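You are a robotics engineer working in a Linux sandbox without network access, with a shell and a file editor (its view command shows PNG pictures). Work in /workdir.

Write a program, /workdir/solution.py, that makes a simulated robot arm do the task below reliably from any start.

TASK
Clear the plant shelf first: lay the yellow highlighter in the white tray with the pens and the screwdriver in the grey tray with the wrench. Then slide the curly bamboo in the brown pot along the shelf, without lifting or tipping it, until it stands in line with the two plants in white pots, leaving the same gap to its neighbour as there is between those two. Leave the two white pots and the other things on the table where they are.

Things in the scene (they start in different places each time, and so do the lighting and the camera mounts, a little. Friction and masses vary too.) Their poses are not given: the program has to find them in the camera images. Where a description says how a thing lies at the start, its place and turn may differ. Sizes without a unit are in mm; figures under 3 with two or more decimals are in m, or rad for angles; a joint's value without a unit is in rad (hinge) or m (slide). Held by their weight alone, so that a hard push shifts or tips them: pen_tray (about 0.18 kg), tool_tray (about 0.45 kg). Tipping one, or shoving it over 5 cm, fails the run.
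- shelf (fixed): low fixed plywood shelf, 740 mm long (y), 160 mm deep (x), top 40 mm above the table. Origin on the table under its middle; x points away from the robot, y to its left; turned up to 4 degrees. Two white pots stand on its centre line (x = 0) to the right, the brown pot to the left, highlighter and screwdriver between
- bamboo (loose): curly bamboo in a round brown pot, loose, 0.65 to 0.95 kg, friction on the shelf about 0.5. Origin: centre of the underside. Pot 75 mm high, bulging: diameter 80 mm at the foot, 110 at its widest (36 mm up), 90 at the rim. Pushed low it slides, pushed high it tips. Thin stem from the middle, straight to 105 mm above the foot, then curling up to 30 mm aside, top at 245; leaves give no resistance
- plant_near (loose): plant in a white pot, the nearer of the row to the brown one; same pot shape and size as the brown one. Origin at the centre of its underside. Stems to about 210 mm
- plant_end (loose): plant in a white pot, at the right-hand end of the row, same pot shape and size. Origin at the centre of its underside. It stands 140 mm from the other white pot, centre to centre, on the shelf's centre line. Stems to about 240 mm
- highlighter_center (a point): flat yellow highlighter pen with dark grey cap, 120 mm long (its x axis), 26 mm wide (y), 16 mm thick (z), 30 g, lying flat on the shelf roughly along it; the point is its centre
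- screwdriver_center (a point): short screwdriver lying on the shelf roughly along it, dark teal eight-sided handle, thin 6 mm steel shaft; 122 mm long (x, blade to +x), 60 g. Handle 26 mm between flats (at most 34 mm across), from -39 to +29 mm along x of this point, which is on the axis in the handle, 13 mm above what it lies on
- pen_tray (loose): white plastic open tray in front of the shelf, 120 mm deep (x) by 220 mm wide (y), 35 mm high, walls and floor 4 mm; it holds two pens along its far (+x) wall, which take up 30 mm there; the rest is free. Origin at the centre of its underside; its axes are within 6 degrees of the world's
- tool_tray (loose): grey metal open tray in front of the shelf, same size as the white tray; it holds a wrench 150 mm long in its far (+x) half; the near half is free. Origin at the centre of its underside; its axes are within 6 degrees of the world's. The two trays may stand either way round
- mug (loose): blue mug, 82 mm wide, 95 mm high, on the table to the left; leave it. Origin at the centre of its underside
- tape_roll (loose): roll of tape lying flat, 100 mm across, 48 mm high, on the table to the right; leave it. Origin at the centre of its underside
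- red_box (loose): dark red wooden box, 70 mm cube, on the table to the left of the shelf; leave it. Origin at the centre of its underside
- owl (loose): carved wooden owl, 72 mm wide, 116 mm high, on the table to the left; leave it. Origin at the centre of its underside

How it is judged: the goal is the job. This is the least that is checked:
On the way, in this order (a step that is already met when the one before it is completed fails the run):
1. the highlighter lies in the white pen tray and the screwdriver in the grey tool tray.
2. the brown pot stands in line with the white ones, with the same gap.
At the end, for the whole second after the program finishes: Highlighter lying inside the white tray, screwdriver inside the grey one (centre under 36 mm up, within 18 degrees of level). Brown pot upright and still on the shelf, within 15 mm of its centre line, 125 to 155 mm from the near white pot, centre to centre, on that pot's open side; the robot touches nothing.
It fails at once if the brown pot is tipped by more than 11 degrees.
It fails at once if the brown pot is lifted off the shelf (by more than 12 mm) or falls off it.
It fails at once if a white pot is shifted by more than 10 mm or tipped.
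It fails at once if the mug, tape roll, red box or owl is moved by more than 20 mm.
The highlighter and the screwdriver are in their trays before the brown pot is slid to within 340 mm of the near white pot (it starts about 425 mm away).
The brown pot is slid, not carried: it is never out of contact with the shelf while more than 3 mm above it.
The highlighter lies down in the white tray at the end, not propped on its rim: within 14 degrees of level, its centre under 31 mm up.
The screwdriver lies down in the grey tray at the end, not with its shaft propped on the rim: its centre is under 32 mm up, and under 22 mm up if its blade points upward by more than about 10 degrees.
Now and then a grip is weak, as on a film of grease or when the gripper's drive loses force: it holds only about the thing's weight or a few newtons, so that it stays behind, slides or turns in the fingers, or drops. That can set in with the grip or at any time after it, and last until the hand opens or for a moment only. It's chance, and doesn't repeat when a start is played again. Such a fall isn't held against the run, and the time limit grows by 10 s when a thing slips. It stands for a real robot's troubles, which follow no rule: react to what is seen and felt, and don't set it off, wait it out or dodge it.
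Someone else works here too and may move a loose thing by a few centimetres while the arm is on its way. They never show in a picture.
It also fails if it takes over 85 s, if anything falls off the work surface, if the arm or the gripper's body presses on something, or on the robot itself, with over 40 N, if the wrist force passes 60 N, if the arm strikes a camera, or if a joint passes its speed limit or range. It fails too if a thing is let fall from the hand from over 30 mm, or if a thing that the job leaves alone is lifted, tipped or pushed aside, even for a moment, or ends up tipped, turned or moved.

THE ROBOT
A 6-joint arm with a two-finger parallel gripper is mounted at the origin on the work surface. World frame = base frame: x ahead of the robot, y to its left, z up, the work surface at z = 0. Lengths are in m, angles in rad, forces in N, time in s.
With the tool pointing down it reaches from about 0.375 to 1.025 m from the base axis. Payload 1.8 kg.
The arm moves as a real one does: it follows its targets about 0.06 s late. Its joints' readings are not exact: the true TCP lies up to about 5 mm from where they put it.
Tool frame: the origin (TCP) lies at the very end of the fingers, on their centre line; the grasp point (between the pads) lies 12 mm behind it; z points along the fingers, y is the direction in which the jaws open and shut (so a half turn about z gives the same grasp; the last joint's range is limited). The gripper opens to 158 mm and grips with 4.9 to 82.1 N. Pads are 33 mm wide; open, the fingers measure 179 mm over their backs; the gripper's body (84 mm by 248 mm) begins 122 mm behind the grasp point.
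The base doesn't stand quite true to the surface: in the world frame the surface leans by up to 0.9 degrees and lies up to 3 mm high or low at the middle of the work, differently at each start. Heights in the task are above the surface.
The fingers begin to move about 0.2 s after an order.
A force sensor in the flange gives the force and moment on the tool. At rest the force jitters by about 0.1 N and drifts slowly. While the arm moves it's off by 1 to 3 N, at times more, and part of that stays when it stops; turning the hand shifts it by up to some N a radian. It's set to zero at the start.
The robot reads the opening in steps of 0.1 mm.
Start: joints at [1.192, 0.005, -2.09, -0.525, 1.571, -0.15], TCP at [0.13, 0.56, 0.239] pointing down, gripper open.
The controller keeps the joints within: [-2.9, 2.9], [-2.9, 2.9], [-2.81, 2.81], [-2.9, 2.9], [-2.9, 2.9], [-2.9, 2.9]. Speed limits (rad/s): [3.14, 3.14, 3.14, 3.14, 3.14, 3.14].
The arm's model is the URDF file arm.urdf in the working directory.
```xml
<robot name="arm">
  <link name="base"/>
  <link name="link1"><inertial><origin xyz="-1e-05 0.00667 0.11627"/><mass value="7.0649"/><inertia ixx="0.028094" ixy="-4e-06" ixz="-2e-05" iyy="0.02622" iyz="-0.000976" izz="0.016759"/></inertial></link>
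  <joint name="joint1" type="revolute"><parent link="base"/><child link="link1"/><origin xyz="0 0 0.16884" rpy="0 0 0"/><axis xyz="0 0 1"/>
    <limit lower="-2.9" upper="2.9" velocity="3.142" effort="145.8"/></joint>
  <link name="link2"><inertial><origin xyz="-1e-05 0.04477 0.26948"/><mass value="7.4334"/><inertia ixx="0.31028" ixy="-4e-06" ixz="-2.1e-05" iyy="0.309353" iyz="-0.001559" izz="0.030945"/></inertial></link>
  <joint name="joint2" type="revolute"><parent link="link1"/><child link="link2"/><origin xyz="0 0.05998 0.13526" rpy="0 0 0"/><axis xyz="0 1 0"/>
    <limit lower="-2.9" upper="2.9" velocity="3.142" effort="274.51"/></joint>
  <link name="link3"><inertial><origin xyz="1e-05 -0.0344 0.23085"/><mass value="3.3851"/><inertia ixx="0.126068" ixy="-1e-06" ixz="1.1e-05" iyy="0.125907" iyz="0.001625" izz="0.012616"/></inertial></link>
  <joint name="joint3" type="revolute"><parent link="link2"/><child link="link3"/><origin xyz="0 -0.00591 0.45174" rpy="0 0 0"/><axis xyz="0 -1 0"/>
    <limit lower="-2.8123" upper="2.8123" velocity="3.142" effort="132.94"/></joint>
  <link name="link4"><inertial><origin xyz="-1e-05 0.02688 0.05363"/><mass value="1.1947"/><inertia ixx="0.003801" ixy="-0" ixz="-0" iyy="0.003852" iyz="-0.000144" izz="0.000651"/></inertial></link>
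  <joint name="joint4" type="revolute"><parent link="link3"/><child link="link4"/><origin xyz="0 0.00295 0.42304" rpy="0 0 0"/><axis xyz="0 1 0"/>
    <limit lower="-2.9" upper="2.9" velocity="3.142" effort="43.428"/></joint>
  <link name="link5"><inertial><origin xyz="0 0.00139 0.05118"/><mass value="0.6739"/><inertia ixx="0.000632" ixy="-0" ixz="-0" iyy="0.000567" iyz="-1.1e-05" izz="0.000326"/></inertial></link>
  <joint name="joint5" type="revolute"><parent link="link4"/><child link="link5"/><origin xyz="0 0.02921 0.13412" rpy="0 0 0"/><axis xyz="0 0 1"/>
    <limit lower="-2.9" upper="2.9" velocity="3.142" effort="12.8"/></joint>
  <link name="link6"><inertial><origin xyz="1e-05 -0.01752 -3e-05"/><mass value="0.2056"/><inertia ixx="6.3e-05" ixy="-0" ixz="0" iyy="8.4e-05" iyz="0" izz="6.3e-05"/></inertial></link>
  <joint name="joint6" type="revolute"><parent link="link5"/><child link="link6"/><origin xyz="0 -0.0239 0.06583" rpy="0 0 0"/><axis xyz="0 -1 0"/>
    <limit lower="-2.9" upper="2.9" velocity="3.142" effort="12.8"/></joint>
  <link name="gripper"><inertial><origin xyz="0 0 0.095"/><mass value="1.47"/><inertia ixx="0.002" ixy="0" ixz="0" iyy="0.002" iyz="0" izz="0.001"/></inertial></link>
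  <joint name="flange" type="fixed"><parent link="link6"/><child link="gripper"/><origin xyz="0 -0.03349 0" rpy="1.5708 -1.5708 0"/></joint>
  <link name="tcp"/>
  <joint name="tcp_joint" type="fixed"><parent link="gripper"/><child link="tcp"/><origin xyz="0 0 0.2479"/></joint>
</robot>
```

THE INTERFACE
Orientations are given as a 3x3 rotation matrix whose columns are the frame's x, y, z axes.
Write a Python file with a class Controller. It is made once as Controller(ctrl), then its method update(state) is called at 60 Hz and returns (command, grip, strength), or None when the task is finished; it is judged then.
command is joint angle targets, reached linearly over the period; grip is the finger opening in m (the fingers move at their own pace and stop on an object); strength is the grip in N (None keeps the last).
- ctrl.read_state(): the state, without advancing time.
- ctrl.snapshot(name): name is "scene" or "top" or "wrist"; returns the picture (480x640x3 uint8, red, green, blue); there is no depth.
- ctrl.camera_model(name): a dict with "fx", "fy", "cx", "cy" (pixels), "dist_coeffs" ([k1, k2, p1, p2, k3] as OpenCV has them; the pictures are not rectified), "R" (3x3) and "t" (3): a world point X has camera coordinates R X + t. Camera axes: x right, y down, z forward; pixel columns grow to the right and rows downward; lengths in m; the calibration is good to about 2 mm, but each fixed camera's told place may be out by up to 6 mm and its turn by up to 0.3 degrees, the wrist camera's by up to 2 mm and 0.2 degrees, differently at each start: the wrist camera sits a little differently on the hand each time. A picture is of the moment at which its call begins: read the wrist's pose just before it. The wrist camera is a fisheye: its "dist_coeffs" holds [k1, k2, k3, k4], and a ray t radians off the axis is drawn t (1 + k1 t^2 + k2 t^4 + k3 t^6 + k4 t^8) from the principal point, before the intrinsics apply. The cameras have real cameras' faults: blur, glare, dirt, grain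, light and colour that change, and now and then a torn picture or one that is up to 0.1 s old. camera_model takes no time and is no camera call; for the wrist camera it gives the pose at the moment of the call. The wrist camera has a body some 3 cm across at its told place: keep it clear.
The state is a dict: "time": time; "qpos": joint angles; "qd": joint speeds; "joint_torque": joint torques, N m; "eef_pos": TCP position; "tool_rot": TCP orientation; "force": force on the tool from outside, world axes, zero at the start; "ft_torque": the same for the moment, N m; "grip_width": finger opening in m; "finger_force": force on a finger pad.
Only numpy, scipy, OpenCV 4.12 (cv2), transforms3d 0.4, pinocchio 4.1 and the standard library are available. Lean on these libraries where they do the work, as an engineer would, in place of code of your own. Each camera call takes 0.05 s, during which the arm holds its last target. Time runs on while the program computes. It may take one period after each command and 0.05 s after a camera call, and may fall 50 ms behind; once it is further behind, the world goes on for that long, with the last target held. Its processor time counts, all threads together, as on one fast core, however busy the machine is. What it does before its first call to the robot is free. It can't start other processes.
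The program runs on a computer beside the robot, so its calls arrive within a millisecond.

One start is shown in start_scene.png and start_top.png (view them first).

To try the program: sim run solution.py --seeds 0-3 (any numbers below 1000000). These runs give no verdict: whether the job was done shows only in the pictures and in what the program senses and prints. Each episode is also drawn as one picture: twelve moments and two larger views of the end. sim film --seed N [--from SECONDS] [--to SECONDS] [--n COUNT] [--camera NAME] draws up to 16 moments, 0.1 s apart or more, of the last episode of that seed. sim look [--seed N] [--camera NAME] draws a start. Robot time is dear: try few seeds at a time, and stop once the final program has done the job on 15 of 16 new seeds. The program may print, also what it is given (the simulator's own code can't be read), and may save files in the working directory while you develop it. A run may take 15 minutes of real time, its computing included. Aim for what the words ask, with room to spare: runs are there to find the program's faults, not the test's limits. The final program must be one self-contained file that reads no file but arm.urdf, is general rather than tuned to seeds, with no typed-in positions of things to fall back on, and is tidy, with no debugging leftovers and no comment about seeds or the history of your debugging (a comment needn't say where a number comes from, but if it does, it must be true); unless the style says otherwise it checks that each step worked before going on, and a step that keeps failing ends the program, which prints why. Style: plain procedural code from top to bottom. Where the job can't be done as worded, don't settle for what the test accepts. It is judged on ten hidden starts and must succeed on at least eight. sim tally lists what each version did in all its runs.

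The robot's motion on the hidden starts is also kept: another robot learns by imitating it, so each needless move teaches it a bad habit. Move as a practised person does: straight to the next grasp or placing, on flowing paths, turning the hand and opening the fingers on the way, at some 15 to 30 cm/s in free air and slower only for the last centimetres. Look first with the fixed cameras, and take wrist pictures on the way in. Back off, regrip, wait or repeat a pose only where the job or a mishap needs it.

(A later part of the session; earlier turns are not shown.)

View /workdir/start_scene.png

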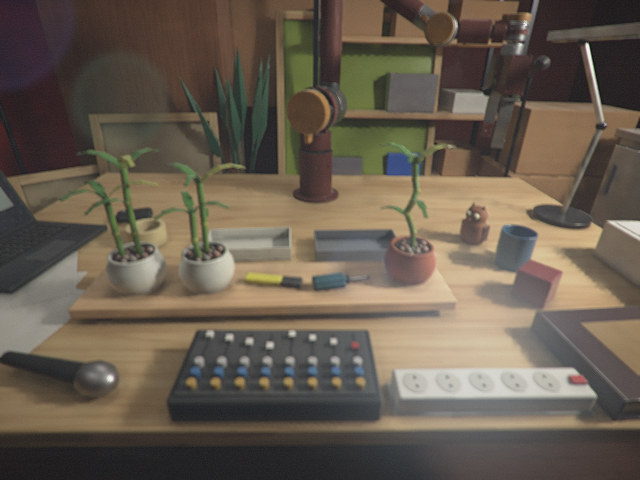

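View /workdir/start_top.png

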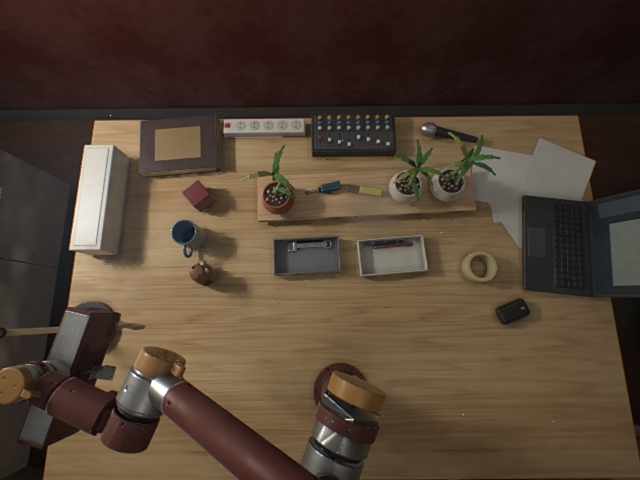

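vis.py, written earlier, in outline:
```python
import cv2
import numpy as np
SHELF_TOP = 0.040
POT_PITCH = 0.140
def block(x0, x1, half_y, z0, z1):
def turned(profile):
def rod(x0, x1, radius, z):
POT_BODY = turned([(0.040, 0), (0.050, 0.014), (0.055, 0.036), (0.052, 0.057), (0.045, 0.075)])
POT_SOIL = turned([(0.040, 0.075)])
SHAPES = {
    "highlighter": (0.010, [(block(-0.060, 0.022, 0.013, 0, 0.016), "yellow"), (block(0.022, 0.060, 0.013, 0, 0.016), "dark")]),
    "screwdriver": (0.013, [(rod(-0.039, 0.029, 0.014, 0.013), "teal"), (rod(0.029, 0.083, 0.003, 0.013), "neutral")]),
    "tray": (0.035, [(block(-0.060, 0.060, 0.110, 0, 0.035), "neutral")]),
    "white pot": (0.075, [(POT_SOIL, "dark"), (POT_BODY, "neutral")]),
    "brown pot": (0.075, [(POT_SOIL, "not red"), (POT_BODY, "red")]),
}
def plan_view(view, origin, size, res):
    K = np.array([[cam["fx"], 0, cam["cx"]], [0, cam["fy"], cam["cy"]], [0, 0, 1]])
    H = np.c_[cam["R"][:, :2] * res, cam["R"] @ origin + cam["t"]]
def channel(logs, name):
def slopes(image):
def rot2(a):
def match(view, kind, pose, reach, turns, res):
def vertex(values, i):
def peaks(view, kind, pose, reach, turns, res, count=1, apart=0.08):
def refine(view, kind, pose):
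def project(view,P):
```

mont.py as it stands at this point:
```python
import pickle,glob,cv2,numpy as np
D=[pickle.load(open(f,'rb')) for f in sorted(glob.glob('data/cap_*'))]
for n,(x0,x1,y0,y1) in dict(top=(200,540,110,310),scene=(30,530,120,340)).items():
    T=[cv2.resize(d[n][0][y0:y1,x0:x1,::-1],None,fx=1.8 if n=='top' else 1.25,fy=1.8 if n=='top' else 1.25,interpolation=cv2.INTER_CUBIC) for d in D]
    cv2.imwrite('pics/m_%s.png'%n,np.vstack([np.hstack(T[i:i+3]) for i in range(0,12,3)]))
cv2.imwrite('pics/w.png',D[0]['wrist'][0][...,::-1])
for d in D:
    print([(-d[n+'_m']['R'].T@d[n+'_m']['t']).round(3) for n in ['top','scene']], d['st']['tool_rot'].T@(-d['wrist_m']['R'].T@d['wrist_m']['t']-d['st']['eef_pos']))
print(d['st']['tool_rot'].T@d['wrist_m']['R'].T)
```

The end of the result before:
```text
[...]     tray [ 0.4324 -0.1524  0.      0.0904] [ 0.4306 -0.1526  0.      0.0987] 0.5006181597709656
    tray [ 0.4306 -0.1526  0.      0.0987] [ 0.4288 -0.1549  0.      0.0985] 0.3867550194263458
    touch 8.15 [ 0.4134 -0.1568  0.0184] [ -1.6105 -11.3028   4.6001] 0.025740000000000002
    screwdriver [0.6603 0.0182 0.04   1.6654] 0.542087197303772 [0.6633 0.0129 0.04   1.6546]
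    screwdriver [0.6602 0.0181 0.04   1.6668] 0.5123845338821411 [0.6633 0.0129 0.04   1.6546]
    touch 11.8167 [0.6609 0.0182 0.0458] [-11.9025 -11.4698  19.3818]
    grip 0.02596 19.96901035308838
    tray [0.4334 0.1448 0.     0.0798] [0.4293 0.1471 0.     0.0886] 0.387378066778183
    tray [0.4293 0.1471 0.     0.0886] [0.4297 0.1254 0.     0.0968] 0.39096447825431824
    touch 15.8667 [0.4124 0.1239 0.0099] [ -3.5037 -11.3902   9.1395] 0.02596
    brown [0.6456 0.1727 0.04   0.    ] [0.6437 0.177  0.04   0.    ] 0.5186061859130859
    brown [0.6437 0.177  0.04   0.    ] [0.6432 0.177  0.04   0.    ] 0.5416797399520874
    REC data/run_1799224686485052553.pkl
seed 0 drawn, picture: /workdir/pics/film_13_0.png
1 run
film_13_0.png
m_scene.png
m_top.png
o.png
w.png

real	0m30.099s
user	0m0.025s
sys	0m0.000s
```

```bash
cd /workdir; cat > show.py <<'E'
import pickle,sys,glob,cv2,numpy as np
f=sys.argv[1] if len(sys.argv)>1 and sys.argv[1]!='-' else sorted(glob.glob('data/run_*'))[-1]
log,pics=pickle.load(open(f,'rb'))
t0,t1=(float(sys.argv[2]),float(sys.argv[3])) if len(sys.argv)>2 else (0,99)
T=[]
for n,st,m,im in pics:
    if n=='wrist' and t0<=st['time']<=t1:
        a=im[40:340,120:520,::-1].copy(); cv2.putText(a,'%.2f'%st['time'],(5,290),0,.6,(255,255,255),2); T.append(a)
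T=T[:30]
while len(T)%5: T.append(T[0]*0)
cv2.imwrite('pics/w.png',np.vstack([np.hstack(T[i:i+5]) for i in range(0,len(T),5)]))
t=np.array([s['time'] for s,r in log]); P=np.array([s['eef_pos'] for s,r in log]); F=np.array([s['force'] for s,r in log])
V=np.r_[0,np.linalg.norm(np.diff(P,axis=0),axis=1)/np.diff(t)]
G=np.array([[s['grip_width']*1000,s['finger_force']] for s,r in log])
t1=min(t1,t[-1]); rows=[]
for Y,lo,hi,name in [(V[:,None],0,.35,'speed'),(P[:,2:],0,.2,'z'),(F,-20,20,'F'),(G,0,80,'grip')]:
    c=np.full((240,1900,3),255,'u1')
    for s in range(int(t0),int(t1)+1): x=int((s-t0)/(t1-t0)*1900); cv2.line(c,(x,0),(x,240),(220,)*3); cv2.putText(c,str(s),(x,235),0,.4,(0,0,0))
    for k in range(4): cv2.line(c,(0,k*60),(1900,k*60),(220 if k else 0,)*3)
    for j in range(Y.shape[1]): cv2.polylines(c,[np.c_[(t-t0)/(t1-t0)*1900,240-(Y[:,j]-lo)/(hi-lo)*240].astype('i4')],False,[(0,0,220),(0,160,0),(220,0,0)][j])
    cv2.putText(c,'%s %g..%g'%(name,lo,hi),(5,15),0,.5,(0,0,0)); rows.append(c)
cv2.imwrite('pics/p.png',np.vstack(rows))
E
python show.py
```

View /workdir/pics/film_13_0.png

View /workdir/pics/w.png

View /workdir/pics/p.png

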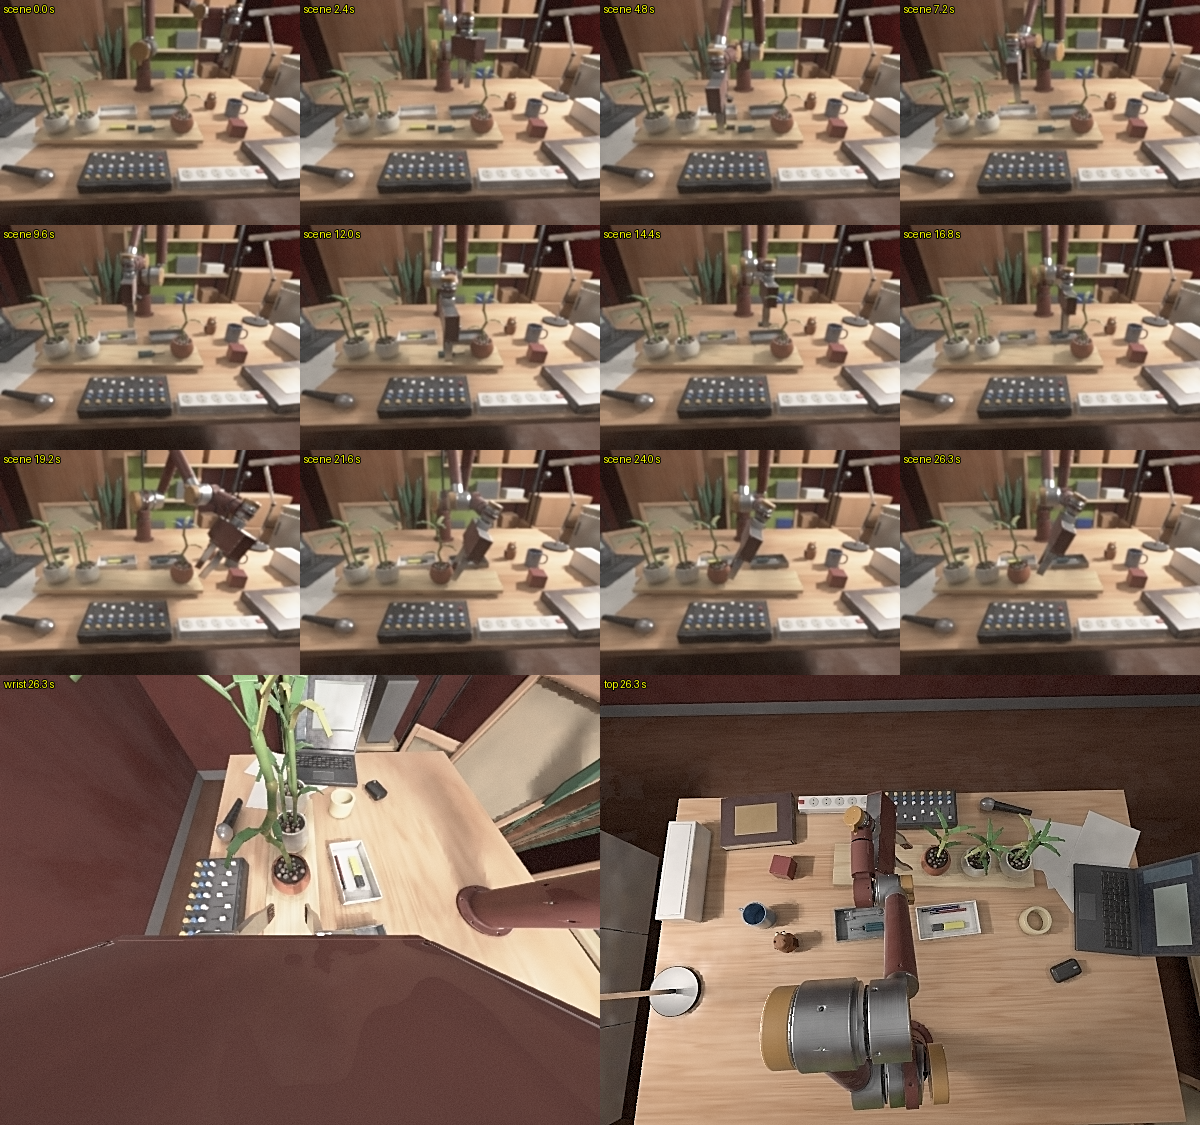

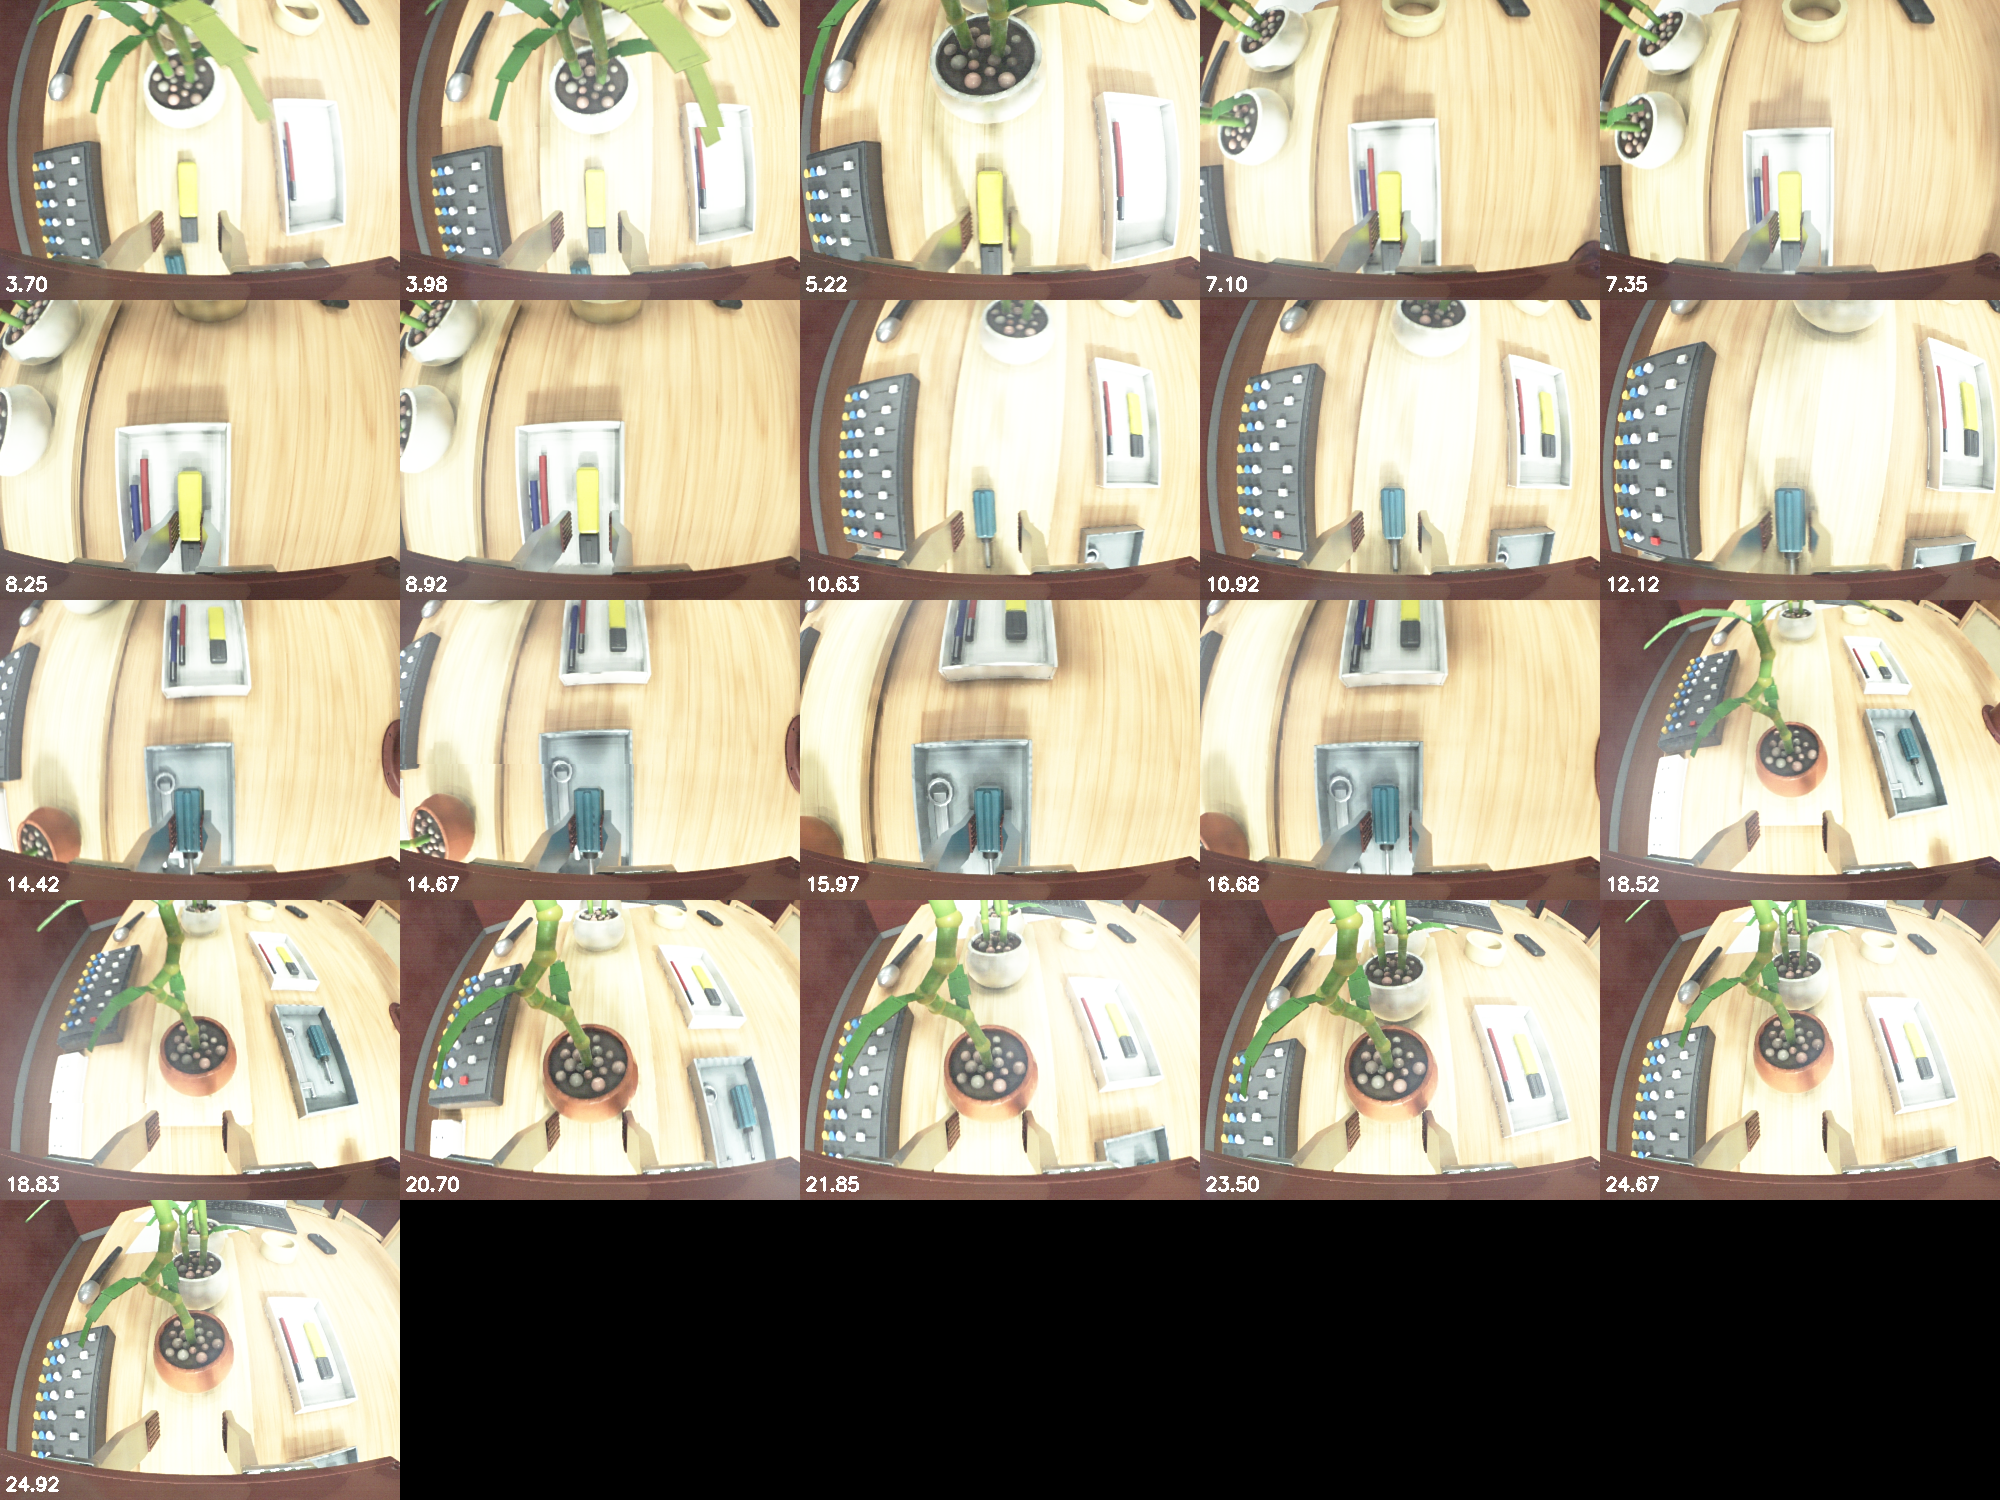

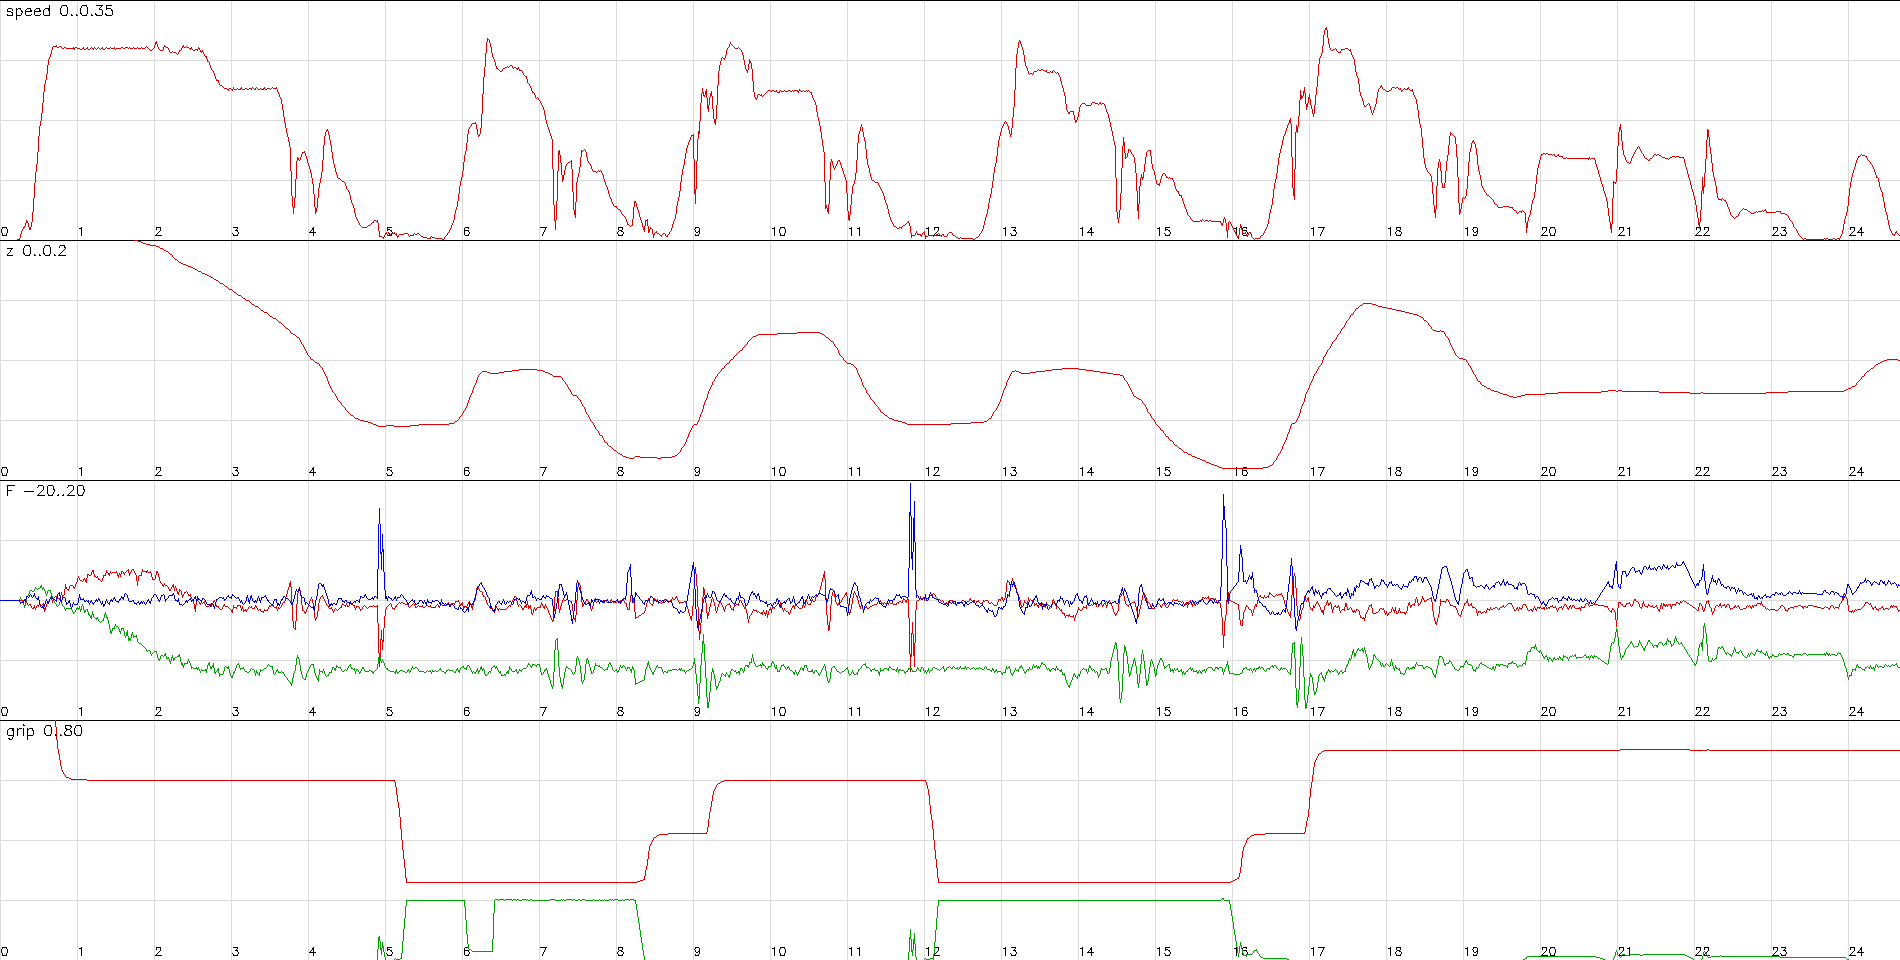

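```bash
cd /workdir; cat > t2.py <<'E'
from vis import *
import pickle,glob,time
np.set_printoptions(precision=4,suppress=True,linewidth=200)
log,pics=pickle.load(open(sorted(glob.glob('data/run_*'))[-1],'rb'))
near=np.array([.633,-.2585,.04,0]); end=np.array([.626,-.398,.04,0]); T=[]
for n,st,m,im in pics:
    v=(im,m); t=st['time']
    G=[('white pot',end),('white pot',near)]
    if t>20: G.append(('brown pot',np.r_[st['eef_pos'][:2]-[0,.057 if t<24 else .1],.04,0]))
    out=[]
    for k,g in G:
        g=g.copy(); g[2]+=.004*(n=='wrist')
        p,s=refine(v,k,peaks(v,k,g,.025,[0],.003)[0][0]); out.append(np.r_[p[:2],s])
    print(n,round(t,2),*out,(out[2][:2]-st['eef_pos'][:2], out[2][:2]-2*out[1][:2]+out[0][:2]) if t>20 else '')
    if 23<t<24:
        a=cv2.resize(im[...,::-1],None,fx=4,fy=4,interpolation=cv2.INTER_CUBIC)
        for (k,g),o in zip(G,out): draw(a,v,k,np.r_[o[:2],.04+.004*(n=='wrist'),0],4)
        c=(project(v,np.r_[near[:2],.08][None])[0]*4).astype(int); 
        if n=='wrist': c[1]+=120
        T.append(a[c[1]-330:c[1]+330,c[0]-320:c[0]+320])
cv2.imwrite('pics/o.png',np.hstack(T))
E
python t2.py
```

View /workdir/pics/o.png

```text
top 0.0 [ 0.6263 -0.3977  0.4167] [ 0.6332 -0.2587  0.3583] 
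scene 0.05 [ 0.6107 -0.4058  0.367 ] [ 0.6119 -0.2656  0.332 ] 
wrist 3.7 [ 0.6281 -0.3928  0.1238] [ 0.632  -0.2572  0.3895] 
wrist 3.98 [ 0.6258 -0.3967  0.1137] [ 0.6313 -0.2564  0.3309] 
wrist 5.22 [ 0.6266 -0.4052  0.1555] [ 0.6309 -0.2564  0.3897] 
wrist 7.1 [ 0.6264 -0.3991  0.271 ] [ 0.6321 -0.2582  0.3579] 
wrist 7.35 [ 0.6196 -0.395   0.2841] [ 0.6244 -0.2574  0.3469] 
wrist 8.25 [ 0.6238 -0.3982  0.2419] [ 0.6303 -0.2582  0.3293] 
top 8.3 [ 0.6262 -0.3979  0.4146] [ 0.6332 -0.2587  0.3596] 
wrist 8.92 [ 0.6253 -0.3992  0.2679] [ 0.6311 -0.2582  0.3381] 
wrist 10.63 [ 0.6296 -0.3945  0.1467] [ 0.6323 -0.2549  0.3207] 
wrist 10.92 [ 0.628  -0.3925  0.1471] [ 0.6315 -0.2544  0.3196] 
wrist 12.12 [ 0.6335 -0.3997  0.1666] [ 0.6305 -0.256   0.2467] 
wrist 14.42 [ 0.6372 -0.3826  0.2143] [ 0.6309 -0.2524  0.2642] 
wrist 14.67 [ 0.633  -0.3891  0.1015] [ 0.6299 -0.2541  0.2701] 
wrist 15.97 [ 0.6512 -0.4329  0.0717] [ 0.6315 -0.2566  0.1163] 
top 16.02 [ 0.6264 -0.3977  0.4196] [ 0.6332 -0.2587  0.357 ] 
wrist 16.68 [ 0.6193 -0.362   0.1348] [ 0.6305 -0.2567  0.2137] 
wrist 18.52 [ 0.5939 -0.3702  0.1339] [ 0.631  -0.2463  0.2454] 
wrist 18.83 [ 0.5942 -0.4185  0.1192] [ 0.6312 -0.2459  0.1759] 
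wrist 20.7 [ 0.5943 -0.3847  0.1088] [ 0.6307 -0.2507  0.2281] [0.6448 0.0819 0.464 ] (array([-0.0023, -0.0528]), array([-0.0222,  0.1986]))
top 20.75 [ 0.6263 -0.3979  0.3987] [ 0.6324 -0.2591  0.3355] [0.6519 0.0745 0.2258] (array([ 0.0046, -0.0542]), array([0.0132, 0.1947]))
scene 20.8 [ 0.6113 -0.405   0.3469] [ 0.6115 -0.2668  0.304 ] [0.6207 0.0684 0.2696] (array([-0.027 , -0.0558]), array([0.009, 0.197]))
wrist 21.85 [ 0.5999 -0.4048  0.0961] [ 0.6316 -0.2535  0.2279] [ 0.6407 -0.0375  0.4123] (array([-0.0029, -0.0524]), array([-0.0227,  0.0647]))
top 21.9 [ 0.6262 -0.398   0.4084] [ 0.6323 -0.2589  0.3129] [ 0.6374 -0.0459  0.2544] (array([-0.0058, -0.0548]), array([-0.0009,  0.0739]))
scene 21.95 [ 0.6144 -0.4038  0.3251] [ 0.6108 -0.2663  0.3   ] [ 0.6248 -0.0536  0.2632] (array([-0.0178, -0.058 ]), array([0.0175, 0.0752]))
wrist 23.5 [ 0.6061 -0.3977  0.1032] [ 0.6316 -0.2519  0.2204] [ 0.6372 -0.1106  0.3902] (array([-0.0031, -0.0523]), array([-0.0199, -0.0044]))
top 23.55 [ 0.6263 -0.3984  0.3936] [ 0.6325 -0.2591  0.2997] [ 0.6346 -0.113   0.2903] (array([-0.0057, -0.0546]), array([-0.0041,  0.0069]))
scene 23.6 [ 0.6104 -0.4066  0.3324] [ 0.6124 -0.2671  0.2829] [ 0.6241 -0.1157  0.2398] (array([-0.0161, -0.0573]), array([0.0098, 0.0119]))
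wrist 24.67 [ 0.6267 -0.3782  0.121 ] [ 0.6332 -0.2522  0.2074] [ 0.6372 -0.1098  0.4102] (array([-0.0045, -0.0946]), array([-0.0024,  0.0165]))
top 24.72 [ 0.6263 -0.3984  0.3839] [ 0.6326 -0.2592  0.3049] [ 0.6346 -0.1137  0.2831] (array([-0.0072, -0.0985]), array([-0.0044,  0.0062]))
scene 24.77 [ 0.6111 -0.4064  0.3474] [ 0.6133 -0.2657  0.2891] [ 0.6158 -0.1178  0.2924] (array([-0.0262, -0.1028]), array([0.0003, 0.0072]))
top 24.82 [ 0.6263 -0.3984  0.3861] [ 0.6326 -0.2592  0.3071] [ 0.6346 -0.1133  0.2847] (array([-0.0074, -0.0983]), array([-0.0044,  0.0067]))
scene 24.87 [ 0.6105 -0.4068  0.3327] [ 0.6147 -0.2653  0.2688] [ 0.6203 -0.117   0.3176] (array([-0.0215, -0.1018]), array([0.0013, 0.0068]))
wrist 24.92 [ 0.6263 -0.3747  0.1261] [ 0.6333 -0.252   0.1989] [ 0.6373 -0.1098  0.4206] (array([-0.0045, -0.0947]), array([-0.003 ,  0.0195]))
```

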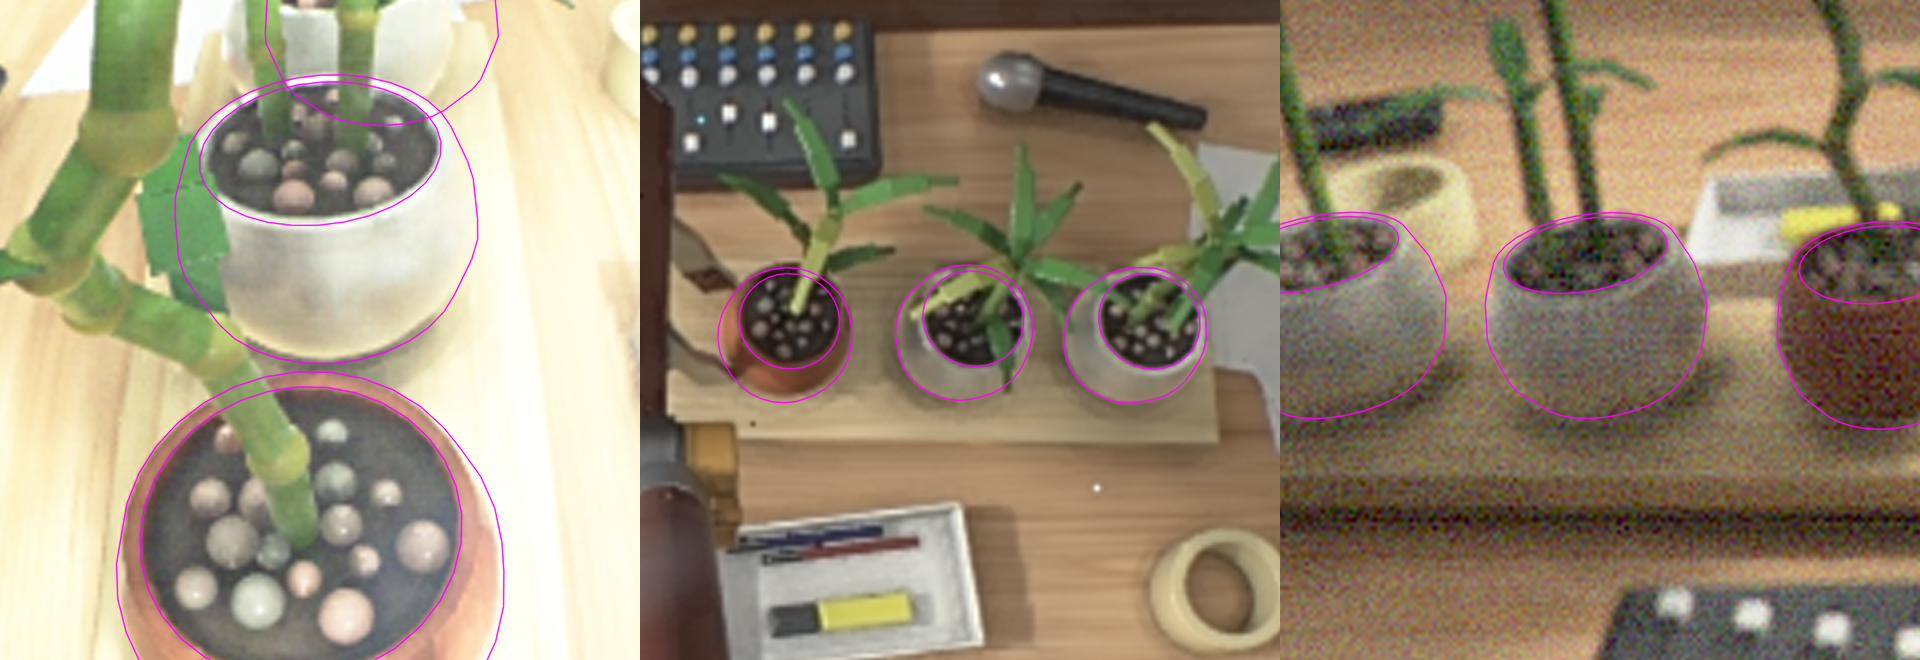

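```bash
cd /workdir; cat > t3.py <<'E'
from vis import *
import pickle,glob,time,pinocchio as pin
np.set_printoptions(precision=4,suppress=True,linewidth=200)
log,pics=pickle.load(open(sorted(glob.glob('data/run_*'))[-1],'rb'))
M=pin.buildModelFromUrdf('arm.urdf'); d=M.createData()
for st,r in log:
    t=st['time']
    if r and (11.7<t<12.0 or 12.5<t<12.55 or 15.75<t<16.5 or 23.4<t<23.45):
        pin.framesForwardKinematics(M,d,r[0]); print('%.3f'%t,d.oMf[M.getFrameId('tcp')].translation,st['eef_pos'],st['force'].round(1),round(st['grip_width'],4),round(st['finger_force'],1))
for n,st,m,im in pics:
    if n=='wrist' and 14<st['time']<17:
        sc,steps=match((im,m),'tray',np.array([.4295,.147,0,.093]),(.004,.04),[0],.002); print(st['time'],sc[0].max(1).round(2)[::2])
E
python t3.py
```

```text
11.717 [0.6602 0.0181 0.0459] [0.6608 0.0182 0.0481] [ -0.3 -11.7   0.5] 0.06 0.0
11.733 [0.6602 0.0181 0.0455] [0.6609 0.0182 0.0478] [  0.3 -11.7   0.5] 0.06 0.0
11.750 [0.6602 0.0181 0.0451] [0.6609 0.0182 0.0474] [ -0.  -12.2   0.6] 0.06 0.0
11.767 [0.6602 0.0181 0.0447] [0.6608 0.0182 0.047 ] [ -0.3 -12.    0.4] 0.06 0.0
11.783 [0.6602 0.0181 0.0443] [0.6608 0.0182 0.0465] [  0.3 -11.8   0.5] 0.06 0.0
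11.800 [0.6602 0.0181 0.0438] [0.6608 0.0182 0.0461] [  0.1 -11.5   0.6] 0.06 0.0
11.817 [0.6602 0.0181 0.0478] [0.6609 0.0182 0.0458] [-11.9 -11.5  19.4] 0.06 10.3
11.833 [0.6602 0.0181 0.0478] [0.6608 0.0182 0.0459] [ -7.3 -11.4   8.5] 0.06 4.1
11.850 [0.6602 0.0181 0.0478] [0.6609 0.0182 0.0459] [ -3.8 -11.9   5. ] 0.06 1.5
11.867 [0.6602 0.0181 0.0478] [0.661  0.0181 0.0459] [-11.1 -11.8  16.4] 0.06 8.8
11.883 [0.6602 0.0181 0.0478] [0.6609 0.0182 0.0459] [ -3.3 -11.8   3.1] 0.06 1.7
11.900 [0.6602 0.0181 0.0478] [0.661  0.0182 0.0461] [ -0.3 -11.7   0.4] 0.06 0.0
11.917 [0.6602 0.0181 0.0478] [0.6611 0.0183 0.0462] [ -0.1 -11.3   0.7] 0.06 0.0
11.933 [0.6602 0.0181 0.0478] [0.6612 0.0182 0.0462] [  0.1 -11.7   0.2] 0.06 0.0
11.950 [0.6602 0.0181 0.0478] [0.6613 0.0181 0.0463] [  0.7 -12.    0.2] 0.06 0.0
11.967 [0.6602 0.0181 0.0478] [0.6612 0.0181 0.0462] [  0.3 -11.3   0.1] 0.06 0.0
11.983 [0.6602 0.0181 0.0478] [0.6611 0.0181 0.0461] [  0.4 -11.5   0.2] 0.06 0.0
12.517 [0.6602 0.0181 0.0478] [0.6598 0.0183 0.0473] [ -0.2 -11.4  -1.1] 0.026 20.0
12.533 [0.6602 0.0181 0.0478] [0.6598 0.0183 0.0473] [ -0.3 -11.1  -0.5] 0.026 20.0
15.767 [0.4117 0.1237 0.0102] [0.4122 0.1241 0.0122] [ -0.  -11.7  -0.1] 0.026 20.0
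15.783 [0.4117 0.1237 0.0098] [0.4122 0.124  0.0118] [  0.2 -11.3  -0.4] 0.026 20.0
15.800 [0.4117 0.1237 0.0094] [0.4121 0.124  0.0114] [ -0.4 -11.2  -0.5] 0.026 20.0
15.817 [0.4117 0.1237 0.009 ] [0.4121 0.124  0.0109] [ -0.4 -11.5  -0.1] 0.026 20.0
15.833 [0.4117 0.1237 0.0086] [0.4121 0.1239 0.0105] [ -0.4 -11.2  -0.1] 0.026 20.0
15.850 [0.4117 0.1237 0.0081] [0.4121 0.1239 0.01  ] [ -0.6 -11.3  -0.1] 0.026 20.0
15.867 [0.4117 0.1237 0.0104] [0.4124 0.1239 0.0099] [ -3.5 -11.4   9.1] 0.026 20.7
15.883 [0.4117 0.1237 0.0104] [0.4128 0.1239 0.0098] [ -8.  -12.4  17.7] 0.026 20.6
15.900 [0.4117 0.1237 0.0104] [0.4134 0.124  0.0098] [ -4.1 -11.7  13.9] 0.026 20.0
15.917 [0.4117 0.1237 0.0104] [0.4137 0.124  0.0099] [ -2.  -11.1  11.4] 0.026 20.0
15.933 [0.4117 0.1237 0.0104] [0.4137 0.124  0.0099] [  1.9 -10.3  -0.1] 0.026 20.0
15.950 [0.4117 0.1237 0.0104] [0.4134 0.1236 0.0099] [  0.8 -11.5  -0.6] 0.026 20.0
15.967 [0.4117 0.1237 0.0104] [0.413  0.1234 0.0099] [ -0.1 -12.3   1.2] 0.026 20.0
16.083 [0.4117 0.1237 0.0104] [0.4128 0.1236 0.0098] [ -0.8 -12.5   3. ] 0.0271 1.1
16.100 [0.4117 0.1237 0.0104] [0.4124 0.1236 0.0097] [ -4.1 -12.3   9.1] 0.0294 5.8
16.117 [0.4117 0.1237 0.0104] [0.4121 0.1237 0.0098] [ -4.3 -12.2   8.1] 0.0324 4.4
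16.133 [0.4117 0.1237 0.0104] [0.412  0.1237 0.0098] [ -4.3 -12.    6.4] 0.0352 3.2
16.150 [0.4117 0.1237 0.0104] [0.4121 0.1238 0.0098] [ -2.1 -11.5   3.1] 0.0373 1.4
16.167 [0.4117 0.1237 0.0104] [0.4123 0.1239 0.0098] [ -1.6 -11.2   3.2] 0.0386 1.6
16.183 [0.4117 0.1237 0.0104] [0.4124 0.1239 0.0098] [ -0.9 -11.2   2.8] 0.0396 1.3
16.200 [0.4117 0.1237 0.0104] [0.4124 0.1238 0.0099] [ -1.  -11.6   3.1] 0.0404 1.7
16.217 [0.4117 0.1237 0.0104] [0.4122 0.1238 0.0098] [ -1.7 -11.7   4. ] 0.0408 1.9
16.233 [0.4117 0.1237 0.0104] [0.412  0.1238 0.0099] [ -1.6 -11.4   3.6] 0.0411 1.8
16.250 [0.4117 0.1237 0.0104] [0.4119 0.1237 0.0099] [ -1.7 -11.7   3.4] 0.0414 1.7
16.267 [0.4117 0.1237 0.0104] [0.4119 0.1237 0.0099] [ -2.6 -12.1   4.6] 0.0416 2.1
16.283 [0.4117 0.1237 0.0104] [0.4118 0.1237 0.0099] [ -1.2 -11.4   1.2] 0.0417 3.2
16.300 [0.4117 0.1237 0.0104] [0.4119 0.1237 0.0099] [ -0.8 -11.8   1.7] 0.0418 3.2
16.317 [0.4117 0.1237 0.0105] [0.4119 0.1237 0.0099] [ -1.1 -11.3   1.6] 0.0418 3.3
16.333 [0.4117 0.1237 0.0106] [0.4119 0.1237 0.0099] [  0.3 -11.4   0. ] 0.0418 2.2
16.350 [0.4117 0.1237 0.0108] [0.4119 0.1237 0.0099] [  0.6 -11.1  -0.4] 0.0419 1.8
16.367 [0.4117 0.1237 0.0111] [0.4118 0.1237 0.01  ] [  0.7 -11.3  -0.3] 0.0419 1.1
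16.383 [0.4117 0.1237 0.0115] [0.4117 0.1237 0.01  ] [  0.5 -11.2  -0.5] 0.0419 0.7
16.400 [0.4117 0.1237 0.0121] [0.4116 0.1237 0.01  ] [  0.3 -11.4  -1. ] 0.0419 0.6
16.417 [0.4117 0.1237 0.0128] [0.4114 0.1236 0.0101] [  0.7 -11.8  -1.1] 0.0419 0.5
16.433 [0.4117 0.1237 0.0137] [0.4113 0.1236 0.0102] [  0.4 -12.   -1.2] 0.042 0.5
16.450 [0.4117 0.1237 0.0148] [0.411  0.1235 0.0105] [  0.6 -11.4  -1.8] 0.042 0.5
16.467 [0.4117 0.1237 0.0161] [0.4108 0.1235 0.0108] [  0.4 -11.4  -1.7] 0.042 0.5
16.483 [0.4117 0.1237 0.0176] [0.4106 0.1234 0.0113] [  1.2 -11.5  -2.3] 0.042 0.5
23.417 [ 0.64   -0.0582  0.0728] [ 0.6403 -0.0584  0.0735] [-1.3 -8.9  1.1] 0.07 1.0
23.433 [ 0.64   -0.0582  0.0728] [ 0.6403 -0.0584  0.0735] [-1.1 -9.   1.1] 0.07 0.9
14.4167 [0.23 0.26 0.34 0.32 0.27 0.27 0.27 0.27 0.27 0.35 0.39 0.34 0.26 0.25 0.26 0.24 0.23 0.25 0.23 0.21 0.2 ]
14.6667 [0.27 0.27 0.25 0.27 0.37 0.38 0.31 0.31 0.29 0.36 0.4  0.36 0.29 0.26 0.27 0.27 0.27 0.25 0.25 0.22 0.2 ]
15.9667 [0.22 0.22 0.22 0.24 0.24 0.24 0.24 0.23 0.24 0.32 0.35 0.29 0.22 0.2  0.21 0.21 0.19 0.18 0.16 0.17 0.18]
16.6833 [0.23 0.22 0.21 0.22 0.24 0.25 0.26 0.26 0.26 0.33 0.36 0.29 0.26 0.22 0.2  0.21 0.22 0.2  0.18 0.17 0.18]
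```

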